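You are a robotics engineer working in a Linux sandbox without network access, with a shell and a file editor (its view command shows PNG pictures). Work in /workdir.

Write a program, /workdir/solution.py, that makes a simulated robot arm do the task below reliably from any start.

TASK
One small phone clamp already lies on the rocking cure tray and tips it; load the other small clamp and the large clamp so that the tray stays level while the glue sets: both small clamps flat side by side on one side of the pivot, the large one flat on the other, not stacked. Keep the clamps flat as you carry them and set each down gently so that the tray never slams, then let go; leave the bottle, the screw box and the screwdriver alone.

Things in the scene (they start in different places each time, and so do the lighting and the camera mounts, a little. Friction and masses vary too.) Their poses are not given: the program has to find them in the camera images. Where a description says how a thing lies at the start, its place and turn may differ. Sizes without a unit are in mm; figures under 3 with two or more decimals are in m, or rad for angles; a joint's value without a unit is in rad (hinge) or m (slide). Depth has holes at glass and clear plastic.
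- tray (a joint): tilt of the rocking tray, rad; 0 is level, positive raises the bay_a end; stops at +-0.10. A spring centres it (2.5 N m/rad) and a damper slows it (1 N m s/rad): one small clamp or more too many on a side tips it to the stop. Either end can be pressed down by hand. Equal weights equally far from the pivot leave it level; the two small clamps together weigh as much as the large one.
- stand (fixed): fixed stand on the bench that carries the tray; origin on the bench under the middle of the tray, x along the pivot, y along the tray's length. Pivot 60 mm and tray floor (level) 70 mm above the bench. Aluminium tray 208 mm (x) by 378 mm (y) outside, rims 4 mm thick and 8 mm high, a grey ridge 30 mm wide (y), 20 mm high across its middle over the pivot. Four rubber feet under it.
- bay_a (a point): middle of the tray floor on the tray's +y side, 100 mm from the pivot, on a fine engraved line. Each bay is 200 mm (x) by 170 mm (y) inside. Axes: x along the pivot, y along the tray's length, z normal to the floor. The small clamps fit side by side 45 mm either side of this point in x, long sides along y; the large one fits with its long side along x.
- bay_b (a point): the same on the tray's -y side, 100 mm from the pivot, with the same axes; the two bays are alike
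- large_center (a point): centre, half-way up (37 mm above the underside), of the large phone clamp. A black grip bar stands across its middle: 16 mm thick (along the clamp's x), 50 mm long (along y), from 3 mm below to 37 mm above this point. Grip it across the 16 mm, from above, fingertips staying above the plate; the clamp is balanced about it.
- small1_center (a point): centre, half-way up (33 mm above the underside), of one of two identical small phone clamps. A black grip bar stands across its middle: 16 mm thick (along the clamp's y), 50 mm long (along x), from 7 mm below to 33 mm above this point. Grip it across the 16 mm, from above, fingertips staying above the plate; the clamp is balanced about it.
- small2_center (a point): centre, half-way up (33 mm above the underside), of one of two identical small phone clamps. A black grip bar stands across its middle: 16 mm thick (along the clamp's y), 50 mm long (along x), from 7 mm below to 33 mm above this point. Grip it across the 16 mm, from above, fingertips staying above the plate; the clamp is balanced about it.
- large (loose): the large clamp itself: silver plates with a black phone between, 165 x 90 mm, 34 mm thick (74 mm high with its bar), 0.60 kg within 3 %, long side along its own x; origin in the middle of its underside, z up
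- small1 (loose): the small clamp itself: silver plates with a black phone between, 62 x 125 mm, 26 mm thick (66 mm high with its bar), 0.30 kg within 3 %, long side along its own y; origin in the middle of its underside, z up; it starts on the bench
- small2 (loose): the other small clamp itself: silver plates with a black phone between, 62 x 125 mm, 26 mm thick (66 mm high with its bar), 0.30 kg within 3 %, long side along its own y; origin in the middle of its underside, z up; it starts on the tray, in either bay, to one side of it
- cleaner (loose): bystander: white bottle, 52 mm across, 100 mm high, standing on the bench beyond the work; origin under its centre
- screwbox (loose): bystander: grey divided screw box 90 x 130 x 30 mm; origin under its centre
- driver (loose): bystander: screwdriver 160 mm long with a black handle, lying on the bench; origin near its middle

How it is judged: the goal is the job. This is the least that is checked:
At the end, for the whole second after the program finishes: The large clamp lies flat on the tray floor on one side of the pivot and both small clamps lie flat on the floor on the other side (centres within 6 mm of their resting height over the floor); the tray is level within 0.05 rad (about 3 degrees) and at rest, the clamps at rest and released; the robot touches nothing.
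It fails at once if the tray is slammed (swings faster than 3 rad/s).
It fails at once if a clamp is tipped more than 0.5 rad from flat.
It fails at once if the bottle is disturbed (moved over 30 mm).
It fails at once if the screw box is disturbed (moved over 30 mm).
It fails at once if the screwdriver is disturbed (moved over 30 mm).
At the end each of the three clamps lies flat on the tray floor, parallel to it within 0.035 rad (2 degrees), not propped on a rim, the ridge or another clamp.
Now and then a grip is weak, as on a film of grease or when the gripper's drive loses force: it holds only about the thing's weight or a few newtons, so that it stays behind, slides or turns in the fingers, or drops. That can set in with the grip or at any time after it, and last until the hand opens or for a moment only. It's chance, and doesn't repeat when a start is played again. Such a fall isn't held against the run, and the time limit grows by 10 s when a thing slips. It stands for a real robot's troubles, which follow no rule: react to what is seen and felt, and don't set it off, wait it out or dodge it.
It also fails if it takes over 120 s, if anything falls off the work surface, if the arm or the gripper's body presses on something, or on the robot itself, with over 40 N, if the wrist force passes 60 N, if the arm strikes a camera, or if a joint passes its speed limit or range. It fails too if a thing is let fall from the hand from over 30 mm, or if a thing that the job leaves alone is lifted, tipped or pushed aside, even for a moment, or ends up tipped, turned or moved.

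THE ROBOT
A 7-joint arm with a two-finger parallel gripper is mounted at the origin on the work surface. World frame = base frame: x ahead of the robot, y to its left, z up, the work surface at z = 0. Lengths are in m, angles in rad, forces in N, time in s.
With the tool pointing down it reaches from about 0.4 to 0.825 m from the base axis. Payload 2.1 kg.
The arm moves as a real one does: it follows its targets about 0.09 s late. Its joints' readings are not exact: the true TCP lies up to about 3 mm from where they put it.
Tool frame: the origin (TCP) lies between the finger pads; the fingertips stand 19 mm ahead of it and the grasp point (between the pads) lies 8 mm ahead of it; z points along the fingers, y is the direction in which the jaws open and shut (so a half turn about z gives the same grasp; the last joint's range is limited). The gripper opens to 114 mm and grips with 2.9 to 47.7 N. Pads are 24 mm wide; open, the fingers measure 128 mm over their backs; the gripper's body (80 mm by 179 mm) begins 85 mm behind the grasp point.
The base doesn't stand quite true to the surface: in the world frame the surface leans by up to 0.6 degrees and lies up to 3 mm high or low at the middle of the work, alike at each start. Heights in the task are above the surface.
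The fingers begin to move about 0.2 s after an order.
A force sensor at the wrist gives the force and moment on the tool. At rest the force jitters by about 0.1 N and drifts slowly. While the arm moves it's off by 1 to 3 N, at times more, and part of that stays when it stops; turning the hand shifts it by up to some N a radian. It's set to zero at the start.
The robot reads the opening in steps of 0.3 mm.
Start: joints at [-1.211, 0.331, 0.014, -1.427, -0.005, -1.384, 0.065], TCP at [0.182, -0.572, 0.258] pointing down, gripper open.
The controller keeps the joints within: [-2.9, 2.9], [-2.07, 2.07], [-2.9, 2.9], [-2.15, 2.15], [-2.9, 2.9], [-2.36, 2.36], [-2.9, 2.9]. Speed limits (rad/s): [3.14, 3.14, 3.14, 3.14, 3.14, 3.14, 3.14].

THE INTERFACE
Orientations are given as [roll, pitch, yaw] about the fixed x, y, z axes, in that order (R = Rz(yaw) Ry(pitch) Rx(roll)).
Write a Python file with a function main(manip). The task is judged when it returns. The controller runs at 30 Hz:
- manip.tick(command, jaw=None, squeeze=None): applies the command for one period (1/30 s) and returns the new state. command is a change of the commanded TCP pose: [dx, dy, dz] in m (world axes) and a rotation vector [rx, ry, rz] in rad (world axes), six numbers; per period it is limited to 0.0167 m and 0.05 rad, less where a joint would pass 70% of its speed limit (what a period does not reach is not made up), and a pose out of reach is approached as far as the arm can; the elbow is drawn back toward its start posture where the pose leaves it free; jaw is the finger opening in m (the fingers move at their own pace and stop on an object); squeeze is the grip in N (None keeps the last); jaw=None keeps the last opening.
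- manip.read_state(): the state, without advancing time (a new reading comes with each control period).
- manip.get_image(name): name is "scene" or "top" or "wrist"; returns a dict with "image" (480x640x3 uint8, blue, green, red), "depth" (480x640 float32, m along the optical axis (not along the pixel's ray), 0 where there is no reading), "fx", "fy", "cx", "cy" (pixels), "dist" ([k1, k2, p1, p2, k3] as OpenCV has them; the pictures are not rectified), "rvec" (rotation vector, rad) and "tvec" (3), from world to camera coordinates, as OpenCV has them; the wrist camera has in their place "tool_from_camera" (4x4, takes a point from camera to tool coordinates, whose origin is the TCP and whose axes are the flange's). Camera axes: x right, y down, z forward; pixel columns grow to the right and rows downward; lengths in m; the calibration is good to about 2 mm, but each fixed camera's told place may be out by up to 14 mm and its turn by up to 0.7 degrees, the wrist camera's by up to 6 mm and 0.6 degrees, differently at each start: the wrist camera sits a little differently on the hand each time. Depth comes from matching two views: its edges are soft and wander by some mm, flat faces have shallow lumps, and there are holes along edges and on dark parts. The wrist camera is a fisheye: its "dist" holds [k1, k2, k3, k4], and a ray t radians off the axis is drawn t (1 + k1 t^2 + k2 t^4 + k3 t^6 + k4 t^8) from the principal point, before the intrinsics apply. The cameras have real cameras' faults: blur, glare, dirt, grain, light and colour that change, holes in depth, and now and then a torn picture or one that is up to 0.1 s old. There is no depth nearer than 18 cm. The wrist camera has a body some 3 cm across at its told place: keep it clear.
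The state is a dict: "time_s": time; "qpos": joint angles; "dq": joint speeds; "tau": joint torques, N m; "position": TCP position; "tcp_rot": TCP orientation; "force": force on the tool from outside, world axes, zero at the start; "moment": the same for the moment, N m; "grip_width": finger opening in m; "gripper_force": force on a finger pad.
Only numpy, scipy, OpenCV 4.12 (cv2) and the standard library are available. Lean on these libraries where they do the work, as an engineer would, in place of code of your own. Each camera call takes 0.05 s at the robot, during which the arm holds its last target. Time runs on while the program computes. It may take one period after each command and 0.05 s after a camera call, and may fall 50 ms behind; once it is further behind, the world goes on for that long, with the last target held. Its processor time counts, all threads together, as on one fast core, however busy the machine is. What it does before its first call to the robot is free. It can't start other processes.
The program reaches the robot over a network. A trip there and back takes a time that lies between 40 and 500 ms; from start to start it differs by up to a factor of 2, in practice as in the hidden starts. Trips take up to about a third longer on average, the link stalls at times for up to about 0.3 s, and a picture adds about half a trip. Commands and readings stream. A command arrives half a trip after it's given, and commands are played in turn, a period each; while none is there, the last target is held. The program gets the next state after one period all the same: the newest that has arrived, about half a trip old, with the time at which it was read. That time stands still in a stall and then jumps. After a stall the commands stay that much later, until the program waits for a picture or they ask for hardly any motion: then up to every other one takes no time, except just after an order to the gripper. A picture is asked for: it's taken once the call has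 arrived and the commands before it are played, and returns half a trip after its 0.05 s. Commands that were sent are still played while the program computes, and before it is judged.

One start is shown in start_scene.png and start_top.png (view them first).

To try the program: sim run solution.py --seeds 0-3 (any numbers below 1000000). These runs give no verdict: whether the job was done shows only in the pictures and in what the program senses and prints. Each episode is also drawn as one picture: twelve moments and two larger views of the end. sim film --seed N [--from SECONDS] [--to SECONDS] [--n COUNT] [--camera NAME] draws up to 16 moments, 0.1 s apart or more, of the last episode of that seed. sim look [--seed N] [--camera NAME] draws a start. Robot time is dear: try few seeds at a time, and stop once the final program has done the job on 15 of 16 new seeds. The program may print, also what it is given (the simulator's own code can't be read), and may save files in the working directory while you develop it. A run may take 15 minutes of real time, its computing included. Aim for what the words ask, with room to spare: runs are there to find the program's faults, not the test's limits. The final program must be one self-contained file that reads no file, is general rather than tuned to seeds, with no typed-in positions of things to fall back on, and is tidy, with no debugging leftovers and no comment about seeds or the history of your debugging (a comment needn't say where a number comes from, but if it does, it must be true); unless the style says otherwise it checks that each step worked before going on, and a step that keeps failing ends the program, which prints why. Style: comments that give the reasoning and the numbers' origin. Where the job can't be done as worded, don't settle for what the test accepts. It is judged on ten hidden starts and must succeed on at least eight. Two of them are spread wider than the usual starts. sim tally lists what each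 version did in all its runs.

View /workdir/start_scene.png

View /workdir/start_top.png

```bash
cd /workdir; ls -la; sim --help; sim run --help; sim film --help; sim look --help; nproc; python3 -c "import cv2,scipy,numpy;print(cv2.__version__,scipy.__version__,numpy.__version__)"
```

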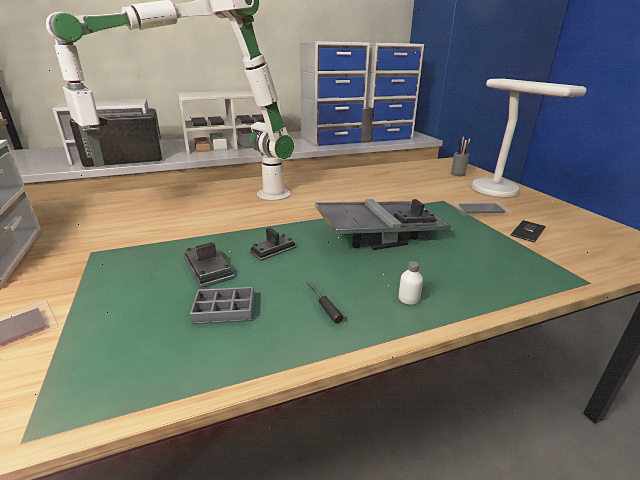

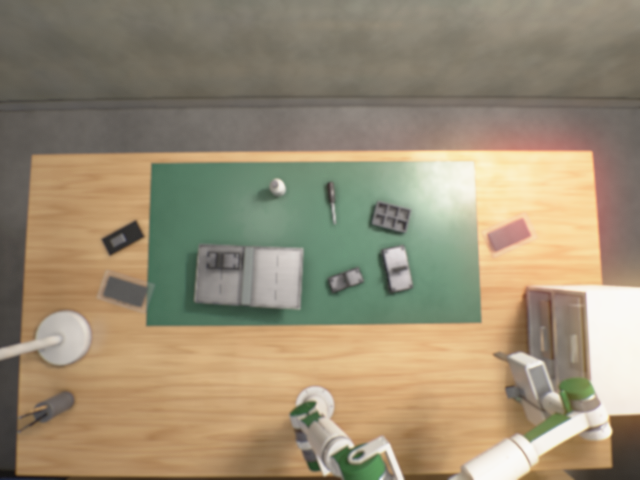

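```text
total 804
drwxr-xr-x  3 agent agent   4096 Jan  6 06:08 .
drwxr-xr-x 23 root  root    4096 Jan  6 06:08 ..
drwxr-xr-x  2 agent agent   4096 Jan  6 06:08 pics
-rw-r--r--  1 agent agent 514632 Jan  1  1970 start_scene.png
-rw-r--r--  1 agent agent 294172 Jan  1  1970 start_top.png
usage: sim [-h] {run,look,film,tally} ...

positional arguments:
  {run,look,film,tally}

options:
  -h, --help            show this help message and exit
usage: sim run [-h] [--seeds SEEDS] [--film] program

positional arguments:
  program

options:
  -h, --help     show this help message and exit
  --seeds SEEDS
  --film
usage: sim film [-h] [--seed SEED] [--from START] [--to STOP] [--n N]
                [--camera CAMERA]

options:
  -h, --help       show this help message and exit
  --seed SEED
  --from START
  --to STOP
  --n N
  --camera CAMERA
usage: sim look [-h] [--seed SEED] [--camera CAMERA]

options:
  -h, --help       show this help message and exit
  --seed SEED
  --camera CAMERA
4
4.12.0 1.16.1 2.3.5
```

```bash
cd /workdir; mkdir -p data; cat > cap.py <<'E'
import numpy as np, pickle, time
from scipy.spatial.transform import Rotation as Ro
def main(m):
    D={}
    s=m.read_state(); print(s)
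    for n in ['top','scene','wrist']:
        D[n]=m.get_image(n); print(n,m.read_state()['time_s'],{k:v for k,v in D[n].items() if k not in('image','depth')})
    D['s']=s
    pickle.dump(D,open('data/c%d.pkl'%(time.time()*1000%1e9),'wb'))
E
sim run cap.py --seeds 0-3; ls data pics
```

```text
seed 0: ran (3.02 s)
  peaks (forces smoothed over 0.04 s; joint_speed as a share of its limit): {'wrist_N': 0.05, 'joint_speed': 0.0}
  printed:
    {'time_s': 0.0, 'qpos': array([-1.21202423e+00,  3.34751585e-01,  1.71878351e-02, -1.42730539e+00,
           -9.46482527e-05, -1.38357840e+00,  6.55269881e-02]), 'dq': array([-0.00084081, -0.00047568, -0.00072344,  0.0004684 ,  0.00121954,
            0.00108534,  0.00020238]), 'tau': array([ 1.34831923e-01, -1.89719130e+01, -8.32017209e-01,  1.25584709e+01,
           -4.08453537e-01, -2.86324530e-01,  7.37010823e-03]), 'position': array([ 0.18482165, -0.57112319,  0.25474836]), 'tcp_rot': array([-3.1363126,  0.0043518, -1.2612767]), 'force': array([0., 0., 0.]), 'moment': array([-0.00378815, -0.00245031, -0.00569797]), 'gripper_force': 0.0, 'grip_width': 0.113515}
    top 0.3917 {'fx': 332.2857142857143, 'fy': 332.2857142857143, 'cx': 324.6428571428571, 'cy': 240.92857142857142, 'dist': array([-0.0238,  0.    ,  0.    ,  0.    ,  0.    ]), 'rvec': array([ 2.17288946, -2.201715  ,  0.06532061]), 'tvec': array([-0.0345366 ,  0.60191301,  1.19405392])}
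    scene 0.975 {'fx': 366.35, 'fy': 366.46, 'cx': 321.98, 'cy': 233.03, 'dist': array([-0.0326 ,  0.03686, -0.00016, -0.00024, -0.01284]), 'rvec': array([ 1.76975194,  1.21590727, -0.71034553]), 'tvec': array([-0.18598623, -0.18254146,  1.50574731])}
    wrist 1.5583 {'fx': 247.69600000000003, 'fy': 247.84000000000003, 'cx': 322.44, 'cy': 260.308, 'dist': array([-0.02382,  0.00268, -0.0012 , -0.0003 ]), 'tool_from_camera': array([[ 7.72946211e-04, -9.69959043e-01, -2.43267051e-01,
             7.23792313e-02],
           [ 9.99999224e-01,  9.87460494e-04, -7.59867087e-04,
             8.11483430e-03],
           [ 9.77256554e-04, -2.43266274e-01,  9.69959053e-01,
            -1.58740204e-01],
           [ 0.00000000e+00,  0.00000000e+00,  0.00000000e+00,
             1.00000000e+00]])}
seed 1: ran (2.98 s)
  peaks (forces smoothed over 0.04 s; joint_speed as a share of its limit): {'wrist_N': 0.05, 'joint_speed': 0.0}
  printed:
    {'time_s': 0.0, 'qpos': array([-1.21201951e+00,  3.34755915e-01,  1.71812466e-02, -1.42731009e+00,
           -9.33136756e-05, -1.38356590e+00,  6.55176501e-02]), 'dq': array([-0.00069445, -0.00010399,  0.00118605,  0.00133423,  0.00134517,
            0.00032564,  0.00048912]), 'tau': array([ 1.35893836e-01, -1.89640114e+01, -8.28218602e-01,  1.25678769e+01,
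           -4.01414855e-01, -2.83289746e-01,  7.24638977e-03]), 'position': array([ 0.18482197, -0.571125  ,  0.25474383]), 'tcp_rot': array([-3.13631312,  0.00434828, -1.26126916]), 'force': array([0., 0., 0.]), 'moment': array([ 0.00562282, -0.01286475,  0.00380617]), 'gripper_force': 0.0, 'grip_width': 0.113515}
    top 0.3917 {'fx': 332.2857142857143, 'fy': 332.2857142857143, 'cx': 324.6428571428571, 'cy': 240.92857142857142, 'dist': array([-0.0238,  0.    ,  0.    ,  0.    ,  0.    ]), 'rvec': array([ 2.15537296, -2.19979768,  0.06702098]), 'tvec': array([-0.00665374,  0.58817027,  1.20462648])}
    scene 0.925 {'fx': 366.35, 'fy': 366.46, 'cx': 321.98, 'cy': 233.03, 'dist': array([-0.0326 ,  0.03686, -0.00016, -0.00024, -0.01284]), 'rvec': array([ 1.75456463,  1.17716266, -0.7065633 ]), 'tvec': array([-0.20751312, -0.1826424 ,  1.49653516])}
    wrist 1.4667 {'fx': 247.69600000000003, 'fy': 247.84000000000003, 'cx': 322.44, 'cy': 260.308, 'dist': array([-0.02382,  0.00268, -0.0012 , -0.0003 ]), 'tool_from_camera': array([[ 7.72946211e-04, -9.69959043e-01, -2.43267051e-01,
             7.23799898e-02],
           [ 9.99999224e-01,  9.87460494e-04, -7.59867087e-04,
             8.10720324e-03],
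           [ 9.77256554e-04, -2.43266274e-01,  9.69959053e-01,
            -1.58745936e-01],
           [ 0.00000000e+00,  0.00000000e+00,  0.00000000e+00,
             1.00000000e+00]])}
seed 2: ran (3.33 s)
  peaks (forces smoothed over 0.04 s; joint_speed as a share of its limit): {'wrist_N': 0.05, 'joint_speed': 0.0}
  printed:
    {'time_s': 0.0, 'qpos': array([-1.21201315e+00,  3.34756077e-01,  1.71842851e-02, -1.42730583e+00,
           -9.84536792e-05, -1.38356211e+00,  6.55207986e-02]), 'dq': array([ 0.00078394,  0.00029534,  0.00070523, -0.00026125,  0.00122162,
           -0.00018504,  0.00017974]), 'tau': array([ 1.34689375e-01, -1.89712642e+01, -8.40028230e-01,  1.25583847e+01,
           -4.06288798e-01, -2.85788257e-01, -1.17676645e-03]), 'position': array([ 0.18482684, -0.57112687,  0.25474569]), 'tcp_rot': array([-3.13631665,  0.00434013, -1.26126216]), 'force': array([0., 0., 0.]), 'moment': array([ 0.00141609,  0.00738782, -0.00402368]), 'gripper_force': 0.0, 'grip_width': 0.113515}
    top 0.4417 {'fx': 332.2857142857143, 'fy': 332.2857142857143, 'cx': 324.6428571428571, 'cy': 240.92857142857142, 'dist': array([-0.0238,  0.    ,  0.    ,  0.    ,  0.    ]), 'rvec': array([ 2.20798643, -2.17721674,  0.09892492]), 'tvec': array([-0.04939705,  0.60526389,  1.21738991])}
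    scene 1.1417 {'fx': 366.35, 'fy': 366.46, 'cx': 321.98, 'cy': 233.03, 'dist': array([-0.0326 ,  0.03686, -0.00016, -0.00024, -0.01284]), 'rvec': array([ 1.77293409,  1.21892593, -0.74270268]), 'tvec': array([-0.1706638 , -0.19985233,  1.5097641 ])}
    wrist 1.825 {'fx': 247.69600000000003, 'fy': 247.84000000000003, 'cx': 322.44, 'cy': 260.308, 'dist': array([-0.02382,  0.00268, -0.0012 , -0.0003 ]), 'tool_from_camera': array([[ 7.72946211e-04, -9.69959043e-01, -2.43267051e-01,
             7.23694980e-02],
           [ 9.99999224e-01,  9.87460494e-04, -7.59867087e-04,
             8.09756493e-03],
           [ 9.77256554e-04, -2.43266274e-01,  9.69959053e-01,
            -1.58752087e-01],
           [ 0.00000000e+00,  0.00000000e+00,  0.00000000e+00,
             1.00000000e+00]])}
seed 3: ran (3.22 s)
  peaks (forces smoothed over 0.04 s; joint_speed as a share of its limit): {'wrist_N': 0.05, 'joint_speed': 0.0}
  printed:
    {'time_s': 0.0, 'qpos': array([-1.21201773e+00,  3.34755226e-01,  1.71795664e-02, -1.42730637e+00,
           -8.69551719e-05, -1.38356839e+00,  6.55222883e-02]), 'dq': array([ 2.61511408e-04,  4.92865204e-04, -9.20681014e-05, -2.82254039e-05,
            7.36729226e-04, -1.04303593e-03,  4.92196993e-05]), 'tau': array([ 1.42711601e-01, -1.89678899e+01, -8.35902870e-01,  1.25511685e+01,
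           -4.06494227e-01, -2.81201946e-01,  8.89549616e-03]), 'position': array([ 0.18482416, -0.57112472,  0.25474573]), 'tcp_rot': array([-3.13630735,  0.00434677, -1.2612748 ]), 'force': array([0., 0., 0.]), 'moment': array([-0.00374223, -0.00520237, -0.00795533]), 'gripper_force': 0.0, 'grip_width': 0.113515}
    top 0.45 {'fx': 332.2857142857143, 'fy': 332.2857142857143, 'cx': 324.6428571428571, 'cy': 240.92857142857142, 'dist': array([-0.0238,  0.    ,  0.    ,  0.    ,  0.    ]), 'rvec': array([ 2.22192615, -2.17035204,  0.03104866]), 'tvec': array([-0.03559912,  0.57573482,  1.23665017])}
    scene 1.0917 {'fx': 366.35, 'fy': 366.46, 'cx': 321.98, 'cy': 233.03, 'dist': array([-0.0326 ,  0.03686, -0.00016, -0.00024, -0.01284]), 'rvec': array([ 1.77735702,  1.21757053, -0.72825863]), 'tvec': array([-0.17361375, -0.21067545,  1.51337506])}
    wrist 1.725 {'fx': 247.69600000000003, 'fy': 247.84000000000003, 'cx': 322.44, 'cy': 260.308, 'dist': array([-0.02382,  0.00268, -0.0012 , -0.0003 ]), 'tool_from_camera': array([[ 7.72946211e-04, -9.69959043e-01, -2.43267051e-01,
             7.23778521e-02],
           [ 9.99999224e-01,  9.87460494e-04, -7.59867087e-04,
             8.10981697e-03],
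           [ 9.77256554e-04, -2.43266274e-01,  9.69959053e-01,
            -1.58743765e-01],
           [ 0.00000000e+00,  0.00000000e+00,  0.00000000e+00,
             1.00000000e+00]])}
4 run
data:
c215754011.pkl
c215754085.pkl
c215754698.pkl
c215755062.pkl

pics:
```

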